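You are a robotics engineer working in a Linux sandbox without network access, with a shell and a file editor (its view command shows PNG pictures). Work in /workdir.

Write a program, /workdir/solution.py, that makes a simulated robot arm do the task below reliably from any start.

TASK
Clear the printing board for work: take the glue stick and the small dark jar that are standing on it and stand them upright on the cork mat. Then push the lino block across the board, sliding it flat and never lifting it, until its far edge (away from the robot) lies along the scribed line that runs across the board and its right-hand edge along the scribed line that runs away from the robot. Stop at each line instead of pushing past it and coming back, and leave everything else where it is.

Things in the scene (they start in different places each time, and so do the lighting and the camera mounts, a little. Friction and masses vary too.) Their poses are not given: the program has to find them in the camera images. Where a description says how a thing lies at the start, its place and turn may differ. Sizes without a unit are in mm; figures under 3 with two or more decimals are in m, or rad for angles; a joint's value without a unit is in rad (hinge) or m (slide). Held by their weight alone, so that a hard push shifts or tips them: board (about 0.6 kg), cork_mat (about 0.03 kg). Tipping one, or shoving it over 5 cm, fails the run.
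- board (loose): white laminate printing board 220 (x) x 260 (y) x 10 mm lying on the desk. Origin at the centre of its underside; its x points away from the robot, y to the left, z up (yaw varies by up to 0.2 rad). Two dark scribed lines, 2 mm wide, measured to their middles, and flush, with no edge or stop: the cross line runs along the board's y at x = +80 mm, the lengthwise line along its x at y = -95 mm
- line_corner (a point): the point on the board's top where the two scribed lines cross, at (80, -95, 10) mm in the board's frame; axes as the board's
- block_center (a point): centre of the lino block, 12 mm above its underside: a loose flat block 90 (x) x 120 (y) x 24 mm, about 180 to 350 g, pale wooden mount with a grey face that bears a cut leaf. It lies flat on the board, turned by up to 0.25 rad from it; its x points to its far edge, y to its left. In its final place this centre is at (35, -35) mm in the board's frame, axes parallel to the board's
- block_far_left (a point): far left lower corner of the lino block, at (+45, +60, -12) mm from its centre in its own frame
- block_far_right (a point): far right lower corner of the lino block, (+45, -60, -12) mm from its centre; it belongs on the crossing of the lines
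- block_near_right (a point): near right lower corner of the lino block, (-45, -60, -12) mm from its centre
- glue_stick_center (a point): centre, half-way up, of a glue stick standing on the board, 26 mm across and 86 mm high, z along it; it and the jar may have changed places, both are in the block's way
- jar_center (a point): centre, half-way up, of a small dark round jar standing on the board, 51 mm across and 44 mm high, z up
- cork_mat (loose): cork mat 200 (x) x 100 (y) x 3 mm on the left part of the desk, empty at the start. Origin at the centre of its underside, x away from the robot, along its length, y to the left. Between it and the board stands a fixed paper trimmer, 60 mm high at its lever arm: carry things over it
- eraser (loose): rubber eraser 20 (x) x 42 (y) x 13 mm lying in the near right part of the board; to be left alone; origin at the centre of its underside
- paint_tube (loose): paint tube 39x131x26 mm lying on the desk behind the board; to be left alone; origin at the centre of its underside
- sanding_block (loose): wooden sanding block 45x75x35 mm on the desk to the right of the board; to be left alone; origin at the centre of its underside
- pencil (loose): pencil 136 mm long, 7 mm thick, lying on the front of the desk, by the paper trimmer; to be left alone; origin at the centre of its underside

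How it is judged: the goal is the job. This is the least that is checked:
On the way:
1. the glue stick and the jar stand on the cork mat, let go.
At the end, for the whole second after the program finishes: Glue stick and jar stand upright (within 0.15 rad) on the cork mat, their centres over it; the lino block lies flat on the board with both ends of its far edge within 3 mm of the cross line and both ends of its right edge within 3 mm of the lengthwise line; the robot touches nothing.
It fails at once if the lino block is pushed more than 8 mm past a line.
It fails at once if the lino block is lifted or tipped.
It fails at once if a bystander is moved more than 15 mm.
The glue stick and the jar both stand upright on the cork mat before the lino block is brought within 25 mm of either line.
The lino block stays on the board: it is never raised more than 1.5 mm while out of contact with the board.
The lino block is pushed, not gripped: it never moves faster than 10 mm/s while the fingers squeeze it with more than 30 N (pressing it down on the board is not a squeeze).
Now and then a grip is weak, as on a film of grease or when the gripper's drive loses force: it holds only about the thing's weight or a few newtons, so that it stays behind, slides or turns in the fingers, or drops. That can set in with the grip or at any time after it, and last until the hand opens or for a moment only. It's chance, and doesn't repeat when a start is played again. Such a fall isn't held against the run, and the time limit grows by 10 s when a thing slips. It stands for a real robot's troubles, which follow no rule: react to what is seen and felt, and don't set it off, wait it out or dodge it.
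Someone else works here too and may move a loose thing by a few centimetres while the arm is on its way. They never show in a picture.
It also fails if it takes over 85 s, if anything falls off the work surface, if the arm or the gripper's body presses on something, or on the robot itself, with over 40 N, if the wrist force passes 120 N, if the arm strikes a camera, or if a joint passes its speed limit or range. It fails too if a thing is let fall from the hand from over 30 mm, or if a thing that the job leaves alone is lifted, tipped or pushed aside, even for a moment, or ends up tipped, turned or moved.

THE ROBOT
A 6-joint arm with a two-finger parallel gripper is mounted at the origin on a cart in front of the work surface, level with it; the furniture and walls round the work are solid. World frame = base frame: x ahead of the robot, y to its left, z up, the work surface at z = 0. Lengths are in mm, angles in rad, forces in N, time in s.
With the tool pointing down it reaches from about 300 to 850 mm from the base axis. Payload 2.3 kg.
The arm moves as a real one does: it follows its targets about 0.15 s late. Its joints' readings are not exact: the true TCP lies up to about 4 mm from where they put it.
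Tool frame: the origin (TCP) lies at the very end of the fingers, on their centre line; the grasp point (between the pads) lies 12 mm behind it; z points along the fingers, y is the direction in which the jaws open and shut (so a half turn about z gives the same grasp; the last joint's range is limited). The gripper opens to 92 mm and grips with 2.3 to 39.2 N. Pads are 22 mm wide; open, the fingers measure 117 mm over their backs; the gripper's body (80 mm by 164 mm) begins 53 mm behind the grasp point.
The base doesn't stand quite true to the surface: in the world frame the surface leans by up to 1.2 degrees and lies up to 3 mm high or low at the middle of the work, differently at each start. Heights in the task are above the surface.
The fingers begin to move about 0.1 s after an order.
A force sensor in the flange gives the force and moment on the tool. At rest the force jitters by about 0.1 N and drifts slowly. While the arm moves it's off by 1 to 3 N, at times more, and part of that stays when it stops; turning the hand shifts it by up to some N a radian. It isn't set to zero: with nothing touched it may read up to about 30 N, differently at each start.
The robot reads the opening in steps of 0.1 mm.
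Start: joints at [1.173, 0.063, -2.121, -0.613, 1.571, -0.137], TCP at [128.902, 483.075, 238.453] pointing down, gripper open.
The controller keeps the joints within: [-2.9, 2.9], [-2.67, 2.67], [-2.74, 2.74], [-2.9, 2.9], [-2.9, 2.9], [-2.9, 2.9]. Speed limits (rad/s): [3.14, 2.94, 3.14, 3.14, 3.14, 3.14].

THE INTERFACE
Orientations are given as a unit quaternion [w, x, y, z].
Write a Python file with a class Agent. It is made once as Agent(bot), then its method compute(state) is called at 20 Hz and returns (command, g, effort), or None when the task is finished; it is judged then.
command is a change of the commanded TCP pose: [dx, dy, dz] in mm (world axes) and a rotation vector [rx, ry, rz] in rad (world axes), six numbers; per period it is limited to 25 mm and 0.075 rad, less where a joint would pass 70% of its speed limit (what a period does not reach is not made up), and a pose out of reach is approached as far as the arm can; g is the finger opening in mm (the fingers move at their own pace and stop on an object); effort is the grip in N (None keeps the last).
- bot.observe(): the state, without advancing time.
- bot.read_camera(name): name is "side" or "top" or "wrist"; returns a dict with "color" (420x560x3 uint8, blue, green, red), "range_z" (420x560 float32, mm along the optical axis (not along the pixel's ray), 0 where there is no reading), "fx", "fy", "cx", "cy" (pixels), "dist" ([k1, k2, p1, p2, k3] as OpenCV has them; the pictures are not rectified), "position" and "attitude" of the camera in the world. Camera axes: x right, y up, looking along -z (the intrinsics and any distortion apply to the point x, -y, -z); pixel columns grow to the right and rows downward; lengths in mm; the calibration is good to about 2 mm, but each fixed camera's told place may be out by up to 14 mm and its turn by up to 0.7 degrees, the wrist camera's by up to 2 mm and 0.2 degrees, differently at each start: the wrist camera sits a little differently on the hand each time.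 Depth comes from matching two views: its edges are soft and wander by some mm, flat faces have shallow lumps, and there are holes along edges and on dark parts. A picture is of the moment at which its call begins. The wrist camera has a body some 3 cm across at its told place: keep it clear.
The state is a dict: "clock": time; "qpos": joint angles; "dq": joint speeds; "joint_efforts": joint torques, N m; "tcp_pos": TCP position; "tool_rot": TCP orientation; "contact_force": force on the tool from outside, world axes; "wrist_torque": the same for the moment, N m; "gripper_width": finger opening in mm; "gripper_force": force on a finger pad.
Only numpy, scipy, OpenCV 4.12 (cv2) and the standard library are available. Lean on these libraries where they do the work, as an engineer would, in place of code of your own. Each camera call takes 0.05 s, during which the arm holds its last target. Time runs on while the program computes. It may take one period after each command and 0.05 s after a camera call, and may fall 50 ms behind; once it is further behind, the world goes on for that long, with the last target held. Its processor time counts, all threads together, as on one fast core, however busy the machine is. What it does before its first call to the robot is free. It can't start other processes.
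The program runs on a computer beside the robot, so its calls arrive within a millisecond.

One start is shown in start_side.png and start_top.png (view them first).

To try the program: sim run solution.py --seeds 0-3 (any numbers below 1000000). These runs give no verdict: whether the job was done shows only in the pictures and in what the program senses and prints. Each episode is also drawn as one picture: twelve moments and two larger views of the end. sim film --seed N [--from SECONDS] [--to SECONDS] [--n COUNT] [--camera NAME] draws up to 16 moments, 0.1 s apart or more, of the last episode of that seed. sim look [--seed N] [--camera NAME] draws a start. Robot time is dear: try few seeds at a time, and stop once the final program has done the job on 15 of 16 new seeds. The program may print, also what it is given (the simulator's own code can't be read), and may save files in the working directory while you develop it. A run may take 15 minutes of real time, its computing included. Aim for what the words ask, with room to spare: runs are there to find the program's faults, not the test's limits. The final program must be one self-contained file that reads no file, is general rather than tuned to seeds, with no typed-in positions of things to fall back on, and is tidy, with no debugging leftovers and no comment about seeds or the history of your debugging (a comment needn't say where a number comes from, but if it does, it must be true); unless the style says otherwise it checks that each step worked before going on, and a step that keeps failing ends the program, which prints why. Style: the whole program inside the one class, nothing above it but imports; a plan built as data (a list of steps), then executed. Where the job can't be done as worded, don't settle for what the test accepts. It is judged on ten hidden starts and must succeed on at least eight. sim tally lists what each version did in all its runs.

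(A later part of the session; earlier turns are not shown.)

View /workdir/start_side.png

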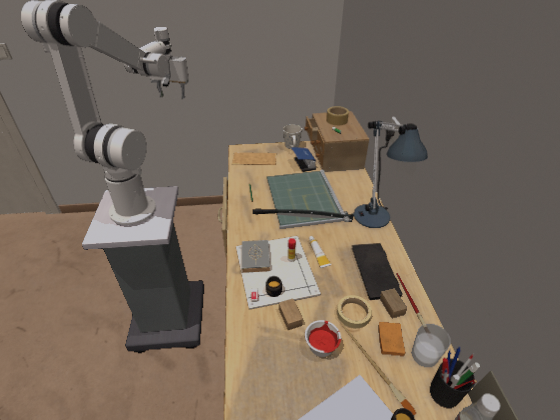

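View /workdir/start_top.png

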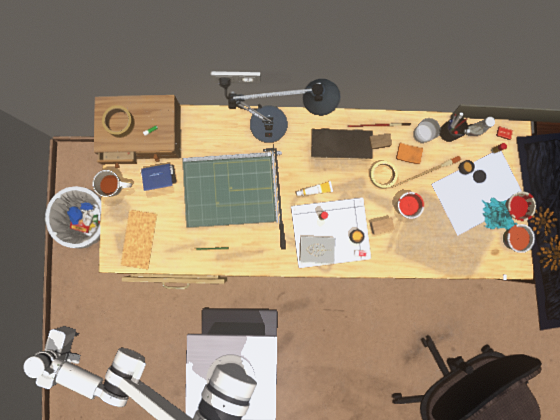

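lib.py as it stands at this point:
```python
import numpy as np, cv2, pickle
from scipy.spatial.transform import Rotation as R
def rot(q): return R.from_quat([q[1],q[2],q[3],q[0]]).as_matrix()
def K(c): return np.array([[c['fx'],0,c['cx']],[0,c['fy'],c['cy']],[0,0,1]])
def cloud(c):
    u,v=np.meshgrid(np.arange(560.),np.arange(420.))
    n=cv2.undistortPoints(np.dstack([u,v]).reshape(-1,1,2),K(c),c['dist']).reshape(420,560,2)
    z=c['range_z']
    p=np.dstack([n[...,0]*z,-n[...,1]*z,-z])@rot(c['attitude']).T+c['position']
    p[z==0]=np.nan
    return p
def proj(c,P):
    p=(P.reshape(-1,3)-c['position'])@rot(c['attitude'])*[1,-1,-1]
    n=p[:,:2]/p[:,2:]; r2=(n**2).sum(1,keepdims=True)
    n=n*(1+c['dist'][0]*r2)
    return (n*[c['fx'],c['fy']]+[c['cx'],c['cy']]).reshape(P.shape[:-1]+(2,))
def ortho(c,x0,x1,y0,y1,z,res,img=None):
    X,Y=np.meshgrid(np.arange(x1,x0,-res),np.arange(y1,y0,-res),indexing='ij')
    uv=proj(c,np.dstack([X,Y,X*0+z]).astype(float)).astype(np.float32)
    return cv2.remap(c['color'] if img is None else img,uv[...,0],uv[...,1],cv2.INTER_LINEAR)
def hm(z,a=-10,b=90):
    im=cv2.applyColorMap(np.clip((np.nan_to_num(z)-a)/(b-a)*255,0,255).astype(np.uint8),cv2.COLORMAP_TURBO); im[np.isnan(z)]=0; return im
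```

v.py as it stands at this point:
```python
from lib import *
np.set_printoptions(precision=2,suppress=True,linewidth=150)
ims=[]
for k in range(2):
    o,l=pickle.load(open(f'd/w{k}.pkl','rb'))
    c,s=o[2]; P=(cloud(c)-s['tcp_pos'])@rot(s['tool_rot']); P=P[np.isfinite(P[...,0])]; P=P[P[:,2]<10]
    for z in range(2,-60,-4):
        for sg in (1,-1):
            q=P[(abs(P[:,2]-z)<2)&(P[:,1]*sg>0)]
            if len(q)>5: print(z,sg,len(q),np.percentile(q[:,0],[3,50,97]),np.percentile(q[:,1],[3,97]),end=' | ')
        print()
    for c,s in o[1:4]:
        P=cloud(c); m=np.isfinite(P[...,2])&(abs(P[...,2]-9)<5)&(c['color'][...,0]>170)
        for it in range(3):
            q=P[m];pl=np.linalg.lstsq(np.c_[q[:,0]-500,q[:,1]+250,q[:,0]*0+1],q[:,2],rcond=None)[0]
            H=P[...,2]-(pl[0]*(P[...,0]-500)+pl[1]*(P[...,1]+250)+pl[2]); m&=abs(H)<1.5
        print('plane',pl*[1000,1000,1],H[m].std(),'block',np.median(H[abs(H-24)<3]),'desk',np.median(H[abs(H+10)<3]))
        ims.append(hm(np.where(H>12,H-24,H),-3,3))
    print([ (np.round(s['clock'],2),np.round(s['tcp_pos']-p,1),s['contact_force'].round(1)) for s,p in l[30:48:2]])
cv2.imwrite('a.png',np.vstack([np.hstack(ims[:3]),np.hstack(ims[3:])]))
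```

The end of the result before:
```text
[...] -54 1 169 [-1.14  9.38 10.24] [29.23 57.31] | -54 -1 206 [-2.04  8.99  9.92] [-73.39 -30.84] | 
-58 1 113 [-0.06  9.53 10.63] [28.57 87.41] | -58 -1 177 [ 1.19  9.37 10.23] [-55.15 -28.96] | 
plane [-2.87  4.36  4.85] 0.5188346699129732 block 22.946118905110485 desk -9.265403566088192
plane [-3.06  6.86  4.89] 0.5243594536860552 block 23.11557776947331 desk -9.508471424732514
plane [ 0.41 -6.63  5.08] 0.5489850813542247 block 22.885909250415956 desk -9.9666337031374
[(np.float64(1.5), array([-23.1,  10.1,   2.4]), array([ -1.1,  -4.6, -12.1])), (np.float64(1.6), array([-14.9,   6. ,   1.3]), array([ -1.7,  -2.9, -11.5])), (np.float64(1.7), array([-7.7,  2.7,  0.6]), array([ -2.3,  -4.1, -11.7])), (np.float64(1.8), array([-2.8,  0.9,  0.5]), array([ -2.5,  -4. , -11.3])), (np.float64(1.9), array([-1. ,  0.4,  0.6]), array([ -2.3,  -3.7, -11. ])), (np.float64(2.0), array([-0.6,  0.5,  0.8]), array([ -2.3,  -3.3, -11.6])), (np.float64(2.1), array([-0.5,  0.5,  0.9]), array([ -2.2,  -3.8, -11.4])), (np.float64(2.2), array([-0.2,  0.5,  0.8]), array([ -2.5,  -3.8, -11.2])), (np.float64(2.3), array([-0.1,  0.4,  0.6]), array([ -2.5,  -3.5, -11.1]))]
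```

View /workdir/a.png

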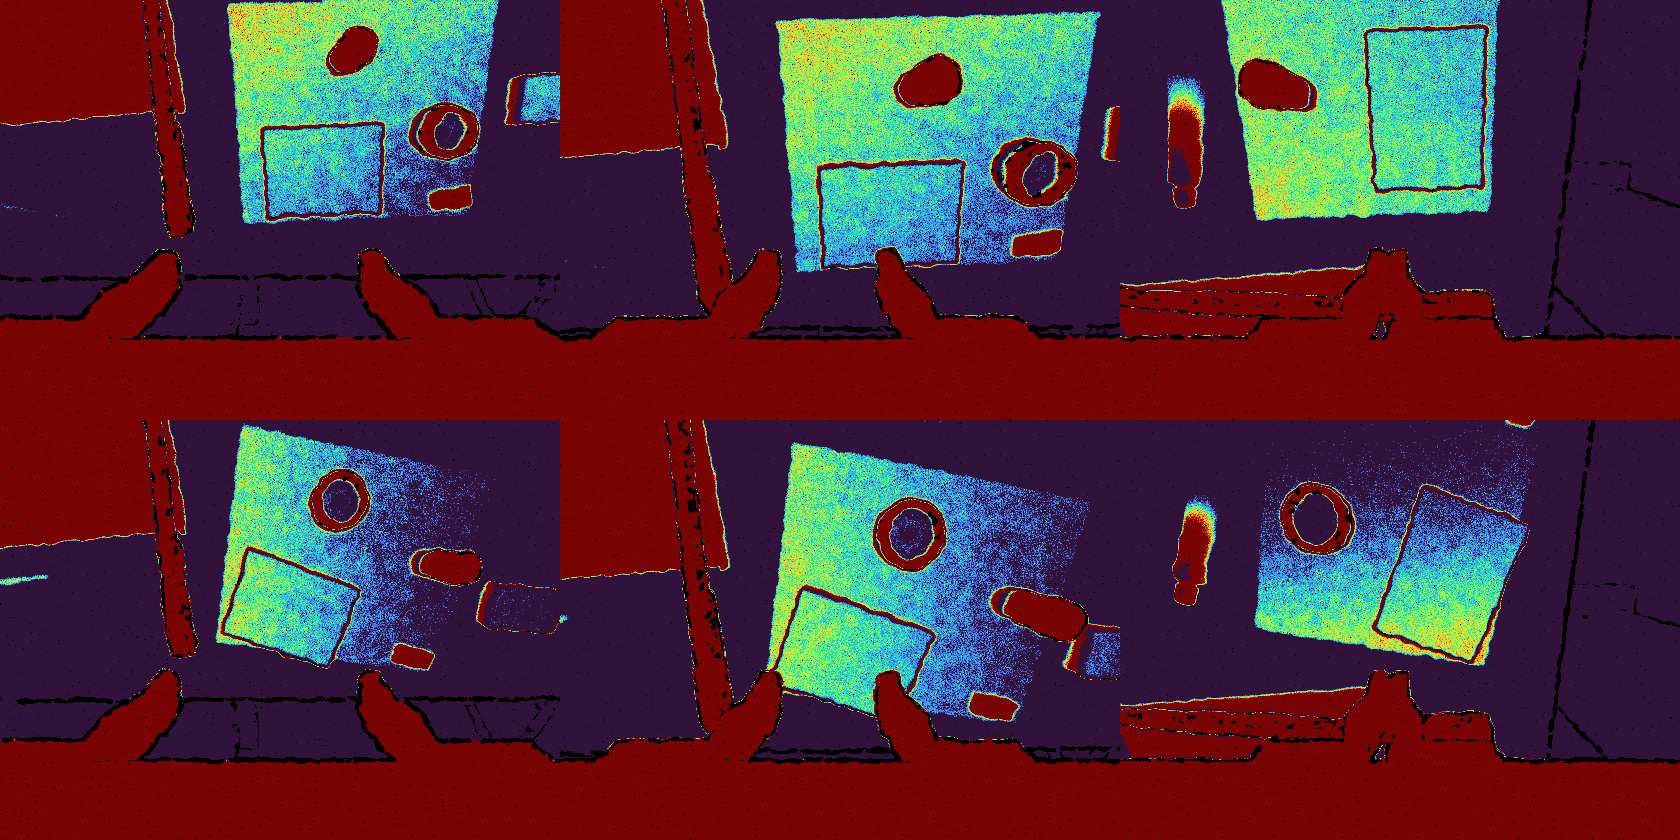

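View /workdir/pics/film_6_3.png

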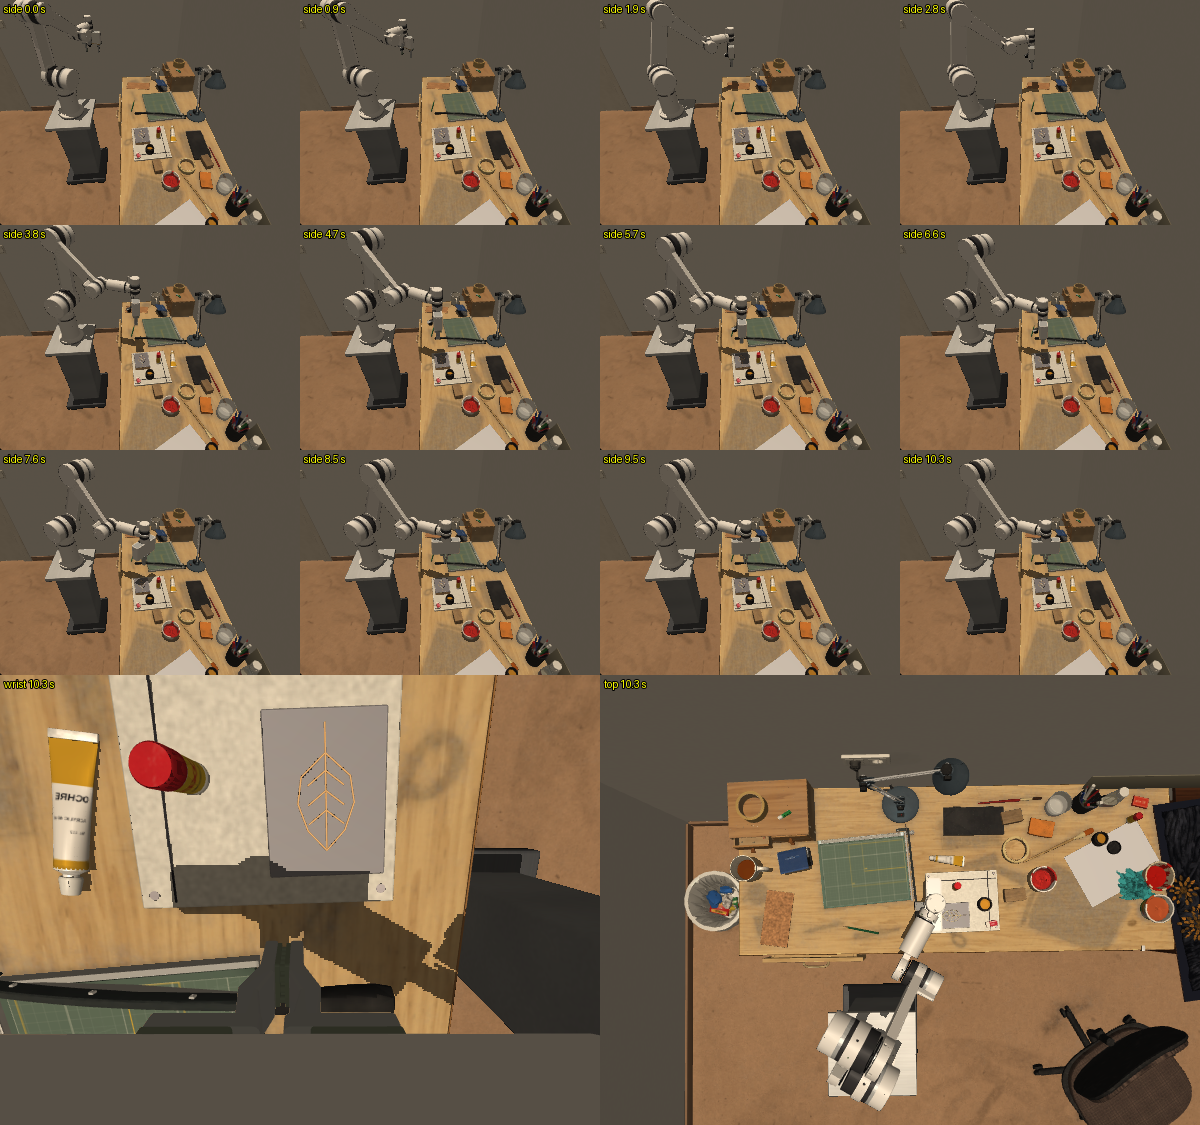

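```bash
cd /workdir; cat > v.py <<'E'
from lib import *
np.set_printoptions(precision=2,suppress=True,linewidth=150)
ims=[]
for k in range(2):
    o,l=pickle.load(open(f'd/w{k}.pkl','rb'))
    for c,s in o[1:4]:
        P=cloud(c); m0=np.isfinite(P[...,2])&(abs(P[...,2]-5)<15)&(c['color'][...,0]>170);m=m0
        for t in (5,3,2,1.5,1.5):
            q=P[m];pl=np.linalg.lstsq(np.c_[q[:,0]-500,q[:,1]+250,q[:,0]*0+1],q[:,2],rcond=None)[0]
            H=P[...,2]-(pl[0]*(P[...,0]-500)+pl[1]*(P[...,1]+250)+pl[2]); m=m0&(abs(H)<t)
        print('plane',pl*[1000,1000,1],H[m].std(),'block',np.median(H[abs(H-24)<3]),'desk',np.median(H[abs(H+10)<3]))
        ims.append(hm(np.where(H>12,H-24,np.where(H<-5,H+10,H)),-3,3))
        for a,b in((80,92),(39,48)):
            q=P[(H>a)&(H<b)&(P[...,1]<-170)&(P[...,1]>-390)&(P[...,0]>420)];print('  ',len(q),q.mean(0),np.percentile(H[(H>a)&(H<b)&(P[...,1]<-170)&(P[...,1]>-390)],[50,90]))
cv2.imwrite('a.png',np.vstack([np.hstack(ims[:3]),np.hstack(ims[3:])]))
o,l=pickle.load(open(f'd/w0.pkl','rb'));o1,l=pickle.load(open(f'd/w1.pkl','rb'))
f=lambda im:cv2.resize(im,None,fx=6,fy=6,interpolation=cv2.INTER_NEAREST)
cv2.imwrite('b.png',np.vstack([f(o[2][0]['color'][130:280,240:520]),f(o1[2][0]['color'][80:260,220:500])]))
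E
python3 v.py
```

View /workdir/a.png

View /workdir/b.png

```text
plane [13.32 15.25  3.94] 0.6954978579288847 block 24.170122390080106 desk -9.937954964011558
   929 [ 591.15 -300.93   89.95] [85.77 87.05]
   158 [ 562.88 -348.03   45.57] [41.88 46.25]
plane [12.12 15.16  4.2 ] 0.6695933917718989 block 23.949661974560605 desk -10.037930385160468
   1506 [ 591.24 -301.18   90.27] [85.99 87.02]
   261 [ 556.98 -340.02   46.01] [42.07 46.64]
plane [16.41 14.99  3.96] 0.6758018266950985 block 23.973772112496018 desk -10.029783223676352
   1539 [ 591.41 -304.83   90.12] [85.76 86.78]
   153 [ 590.36 -304.39   48.53] [43.89 47.16]
plane [-2.08 20.55  3.79] 0.6934141284828671 block 24.198943804572373 desk -9.991431803844302
   238 [ 512.94 -331.93   87.31] [85.15 89.71]
   468 [ 570.7  -317.01   43.38] [40.63 43.47]
plane [-3.39 20.96  4.18] 0.6633958256716008 block 23.923784285827736 desk -10.11059350434581
   381 [ 516.88 -345.73   87.09] [85.07 89.07]
   794 [ 561.28 -318.35   44.13] [41.28 44.08]
plane [-3.72 22.27  3.98] 0.6642109426773342 block 23.90688955727134 desk -10.026961669001725
   39 [ 488.57 -176.57   93.8 ] [88.18 91.66]
   567 [ 578.74 -303.6    43.55] [40.97 42.64]
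```

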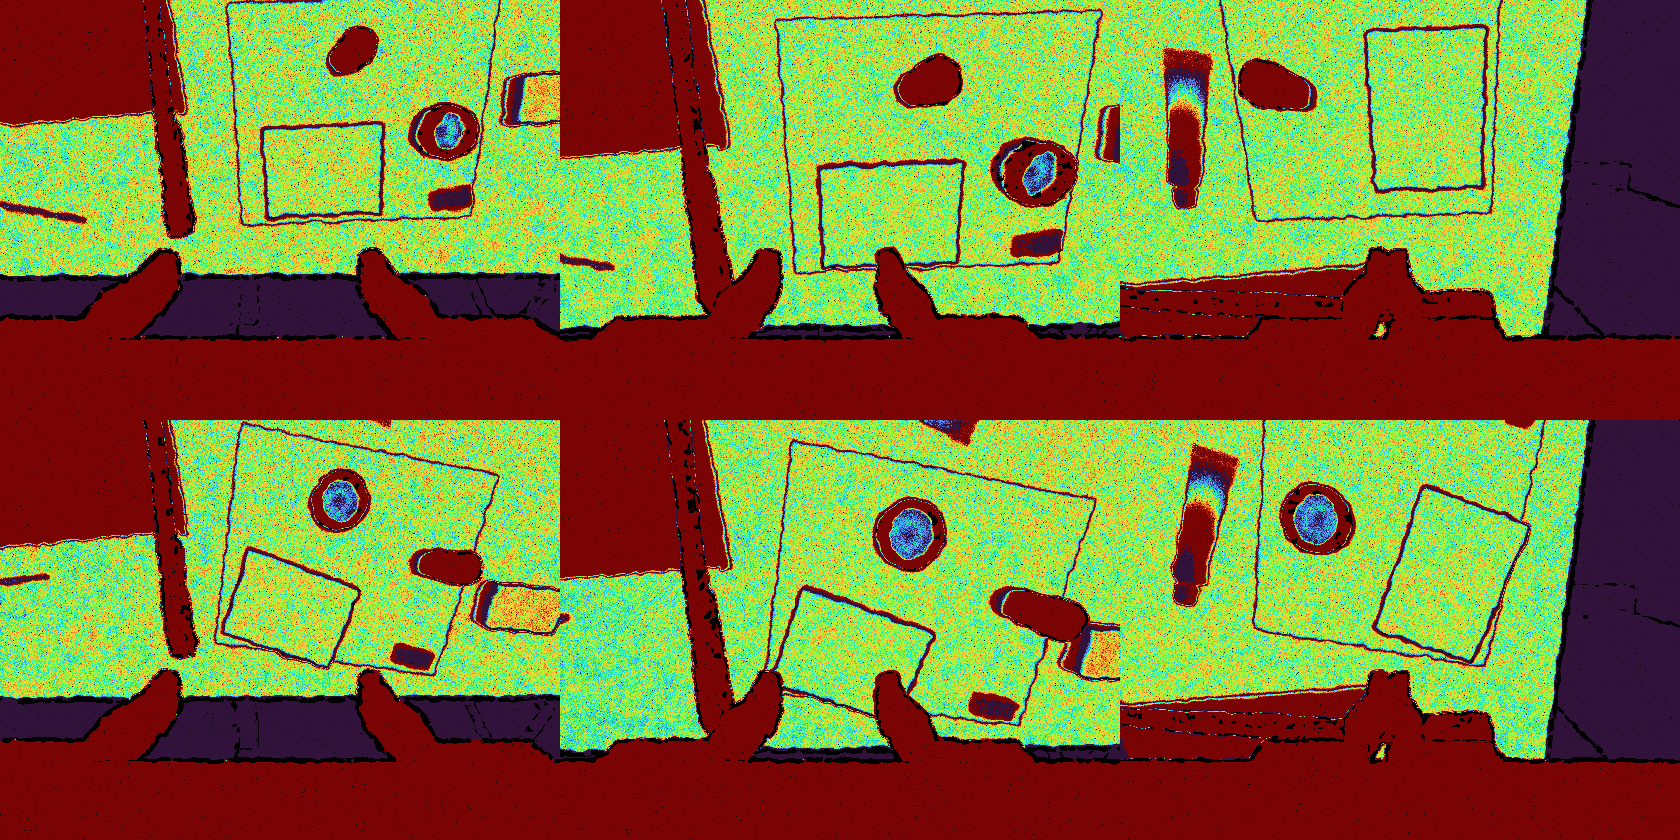

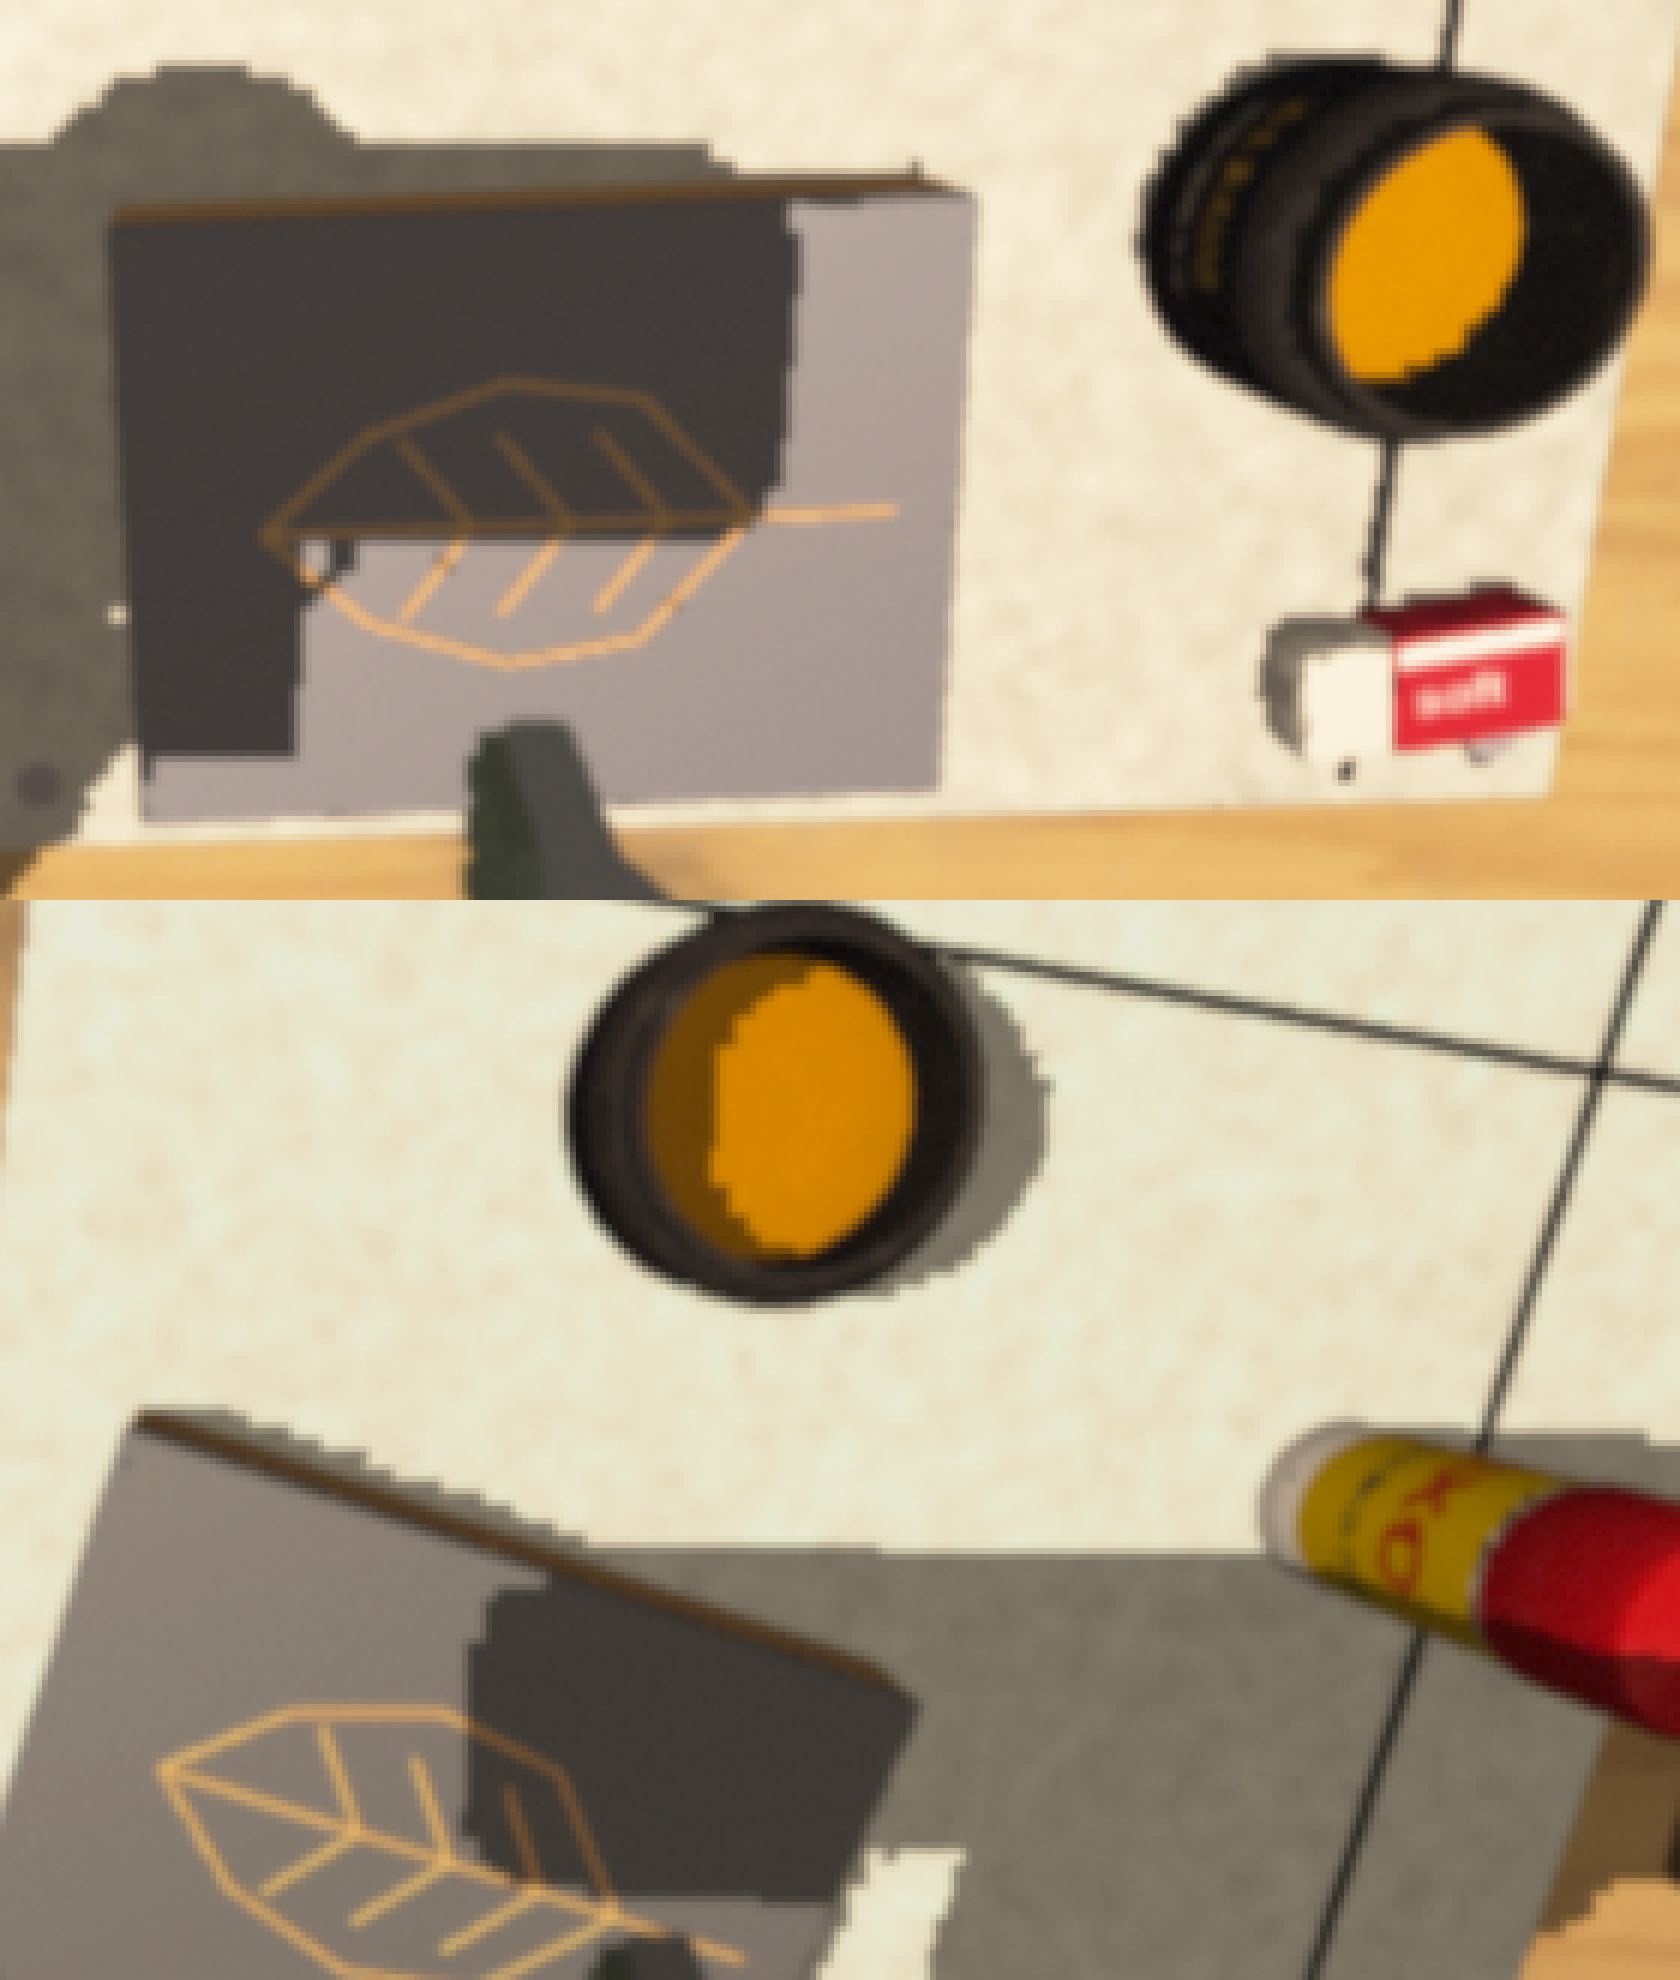

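```bash
cd /workdir; cat > v.py <<'E'
from lib import *
from scipy.optimize import least_squares
np.set_printoptions(precision=2,suppress=True,linewidth=150)
ims=[]
for k in range(2):
    o,l=pickle.load(open(f'd/w{k}.pkl','rb'))
    for c,s in o[2:4]:
        P=cloud(c); m0=np.isfinite(P[...,2])&(abs(P[...,2]-5)<15)&(c['color'][...,0]>170);m=m0
        for t in (5,3,2,1.5,1.5):
            q=P[m];pl=np.linalg.lstsq(np.c_[q[:,0]-500,q[:,1]+250,q[:,0]*0+1],q[:,2],rcond=None)[0]
            H=P[...,2]-(pl[0]*(P[...,0]-500)+pl[1]*(P[...,1]+250)+pl[2]); m=m0&(abs(H)<t)
        XY=P[...,:2]+H[...,None]*pl[:2]
        hsv=cv2.cvtColor(c['color'],cv2.COLOR_BGR2HSV)
        lev=(XY[...,1]>-170)&(XY[...,1]<-80)&(H>30)&(H<75)
        print('lever',[np.percentile(H[lev&(abs(XY[...,0]-x)<15)]+10,90).round() for x in range(450,660,40) if (lev&(abs(XY[...,0]-x)<15)).any()])
        for name,m in(('glue',(abs(H-86)<2)&(hsv[...,1]>150)),('jar',(abs(H-22)<3)&(hsv[...,1]>220)&(hsv[...,0]>10)&(hsv[...,0]<24))):
            im=np.full((600,270,3),255,np.uint8)
            if m.sum()>50:
                ce=np.median(XY[m],0); print(name,np.percentile(hsv[m],[5,50,95],axis=0).T.ravel())
                if name=='jar':
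                    q=XY[(np.linalg.norm(XY-ce,axis=2)<35)&(H>40)]; ce=least_squares(lambda c:np.linalg.norm(q-c,axis=1)-22,ce).x
                r=np.linalg.norm(XY-ce,axis=2);mm=(r<44)&(H>-5)&(H<94)
                if name=='glue':print('label',np.percentile(hsv[(r<16)&(H>20)&(H<45)],[15,50,85],axis=0).T.ravel() if ((r<16)&(H>20)&(H<45)).any() else 0)
                for a,b,col in zip(r[mm],H[mm],c['color'][mm]): cv2.circle(im,(int(a*6),int(570-b*6)),1,col.tolist(),-1)
                for a in range(0,100,10): cv2.line(im,(0,570-a*6),(270,570-a*6),(255,200,200));cv2.line(im,(a*6,0),(a*6,600),(255,200,200))
            ims.append(im)
cv2.imwrite('a.png',np.hstack(ims))
rows=[]
for k in range(4):
    c=pickle.load(open(f'd/s{k}.pkl','rb'))['top'];im=ortho(c,250,850,-850,850,5,4).astype(np.float32)+1
    rows.append(np.hstack([im.astype(np.uint8),hm(np.log(im[...,2]/im[...,1]),0,.6),hm(np.log(im[...,2]/im[...,0]),-.2,1.2)]))
cv2.imwrite('b.png',np.vstack(rows))
E
python3 v.py
```

View /workdir/a.png

View /workdir/b.png

```text
lever [np.float64(83.0), np.float64(81.0), np.float64(83.0), np.float64(83.0), np.float64(84.0), np.float64(83.0)]
glue [  0. 179. 179. 206. 223. 228. 192. 236. 238.]
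label [ 17.   21.   22.  155.4 233.  243.  101.  104.  107.4]
jar [ 18.   20.   20.  236.  255.  255.  145.8 230.  232. ]
lever [np.float64(80.0), np.float64(80.0), np.float64(72.0), np.float64(83.0), np.float64(84.0), np.float64(84.0)]
glue [  0.   179.   179.   205.25 223.   228.   167.   231.   234.  ]
label [ 17.    21.    23.   154.75 233.   243.   101.   107.   119.7 ]
lever [np.float64(81.0), np.float64(83.0), np.float64(78.0), np.float64(83.0), np.float64(84.0), np.float64(83.0)]
glue [  0. 179. 179. 212. 228. 239. 100. 204. 209.]
label [ 16.   22.   23.  209.6 250.  255.   98.  127.  143. ]
jar [ 18.  19.  22. 234. 255. 255. 104. 206. 214.]
lever [np.float64(80.0), np.float64(81.0), np.float64(77.0), np.float64(84.0), np.float64(83.0), np.float64(84.0)]
jar [ 18.  18.  18. 229. 239. 248. 103. 110. 112.]
```

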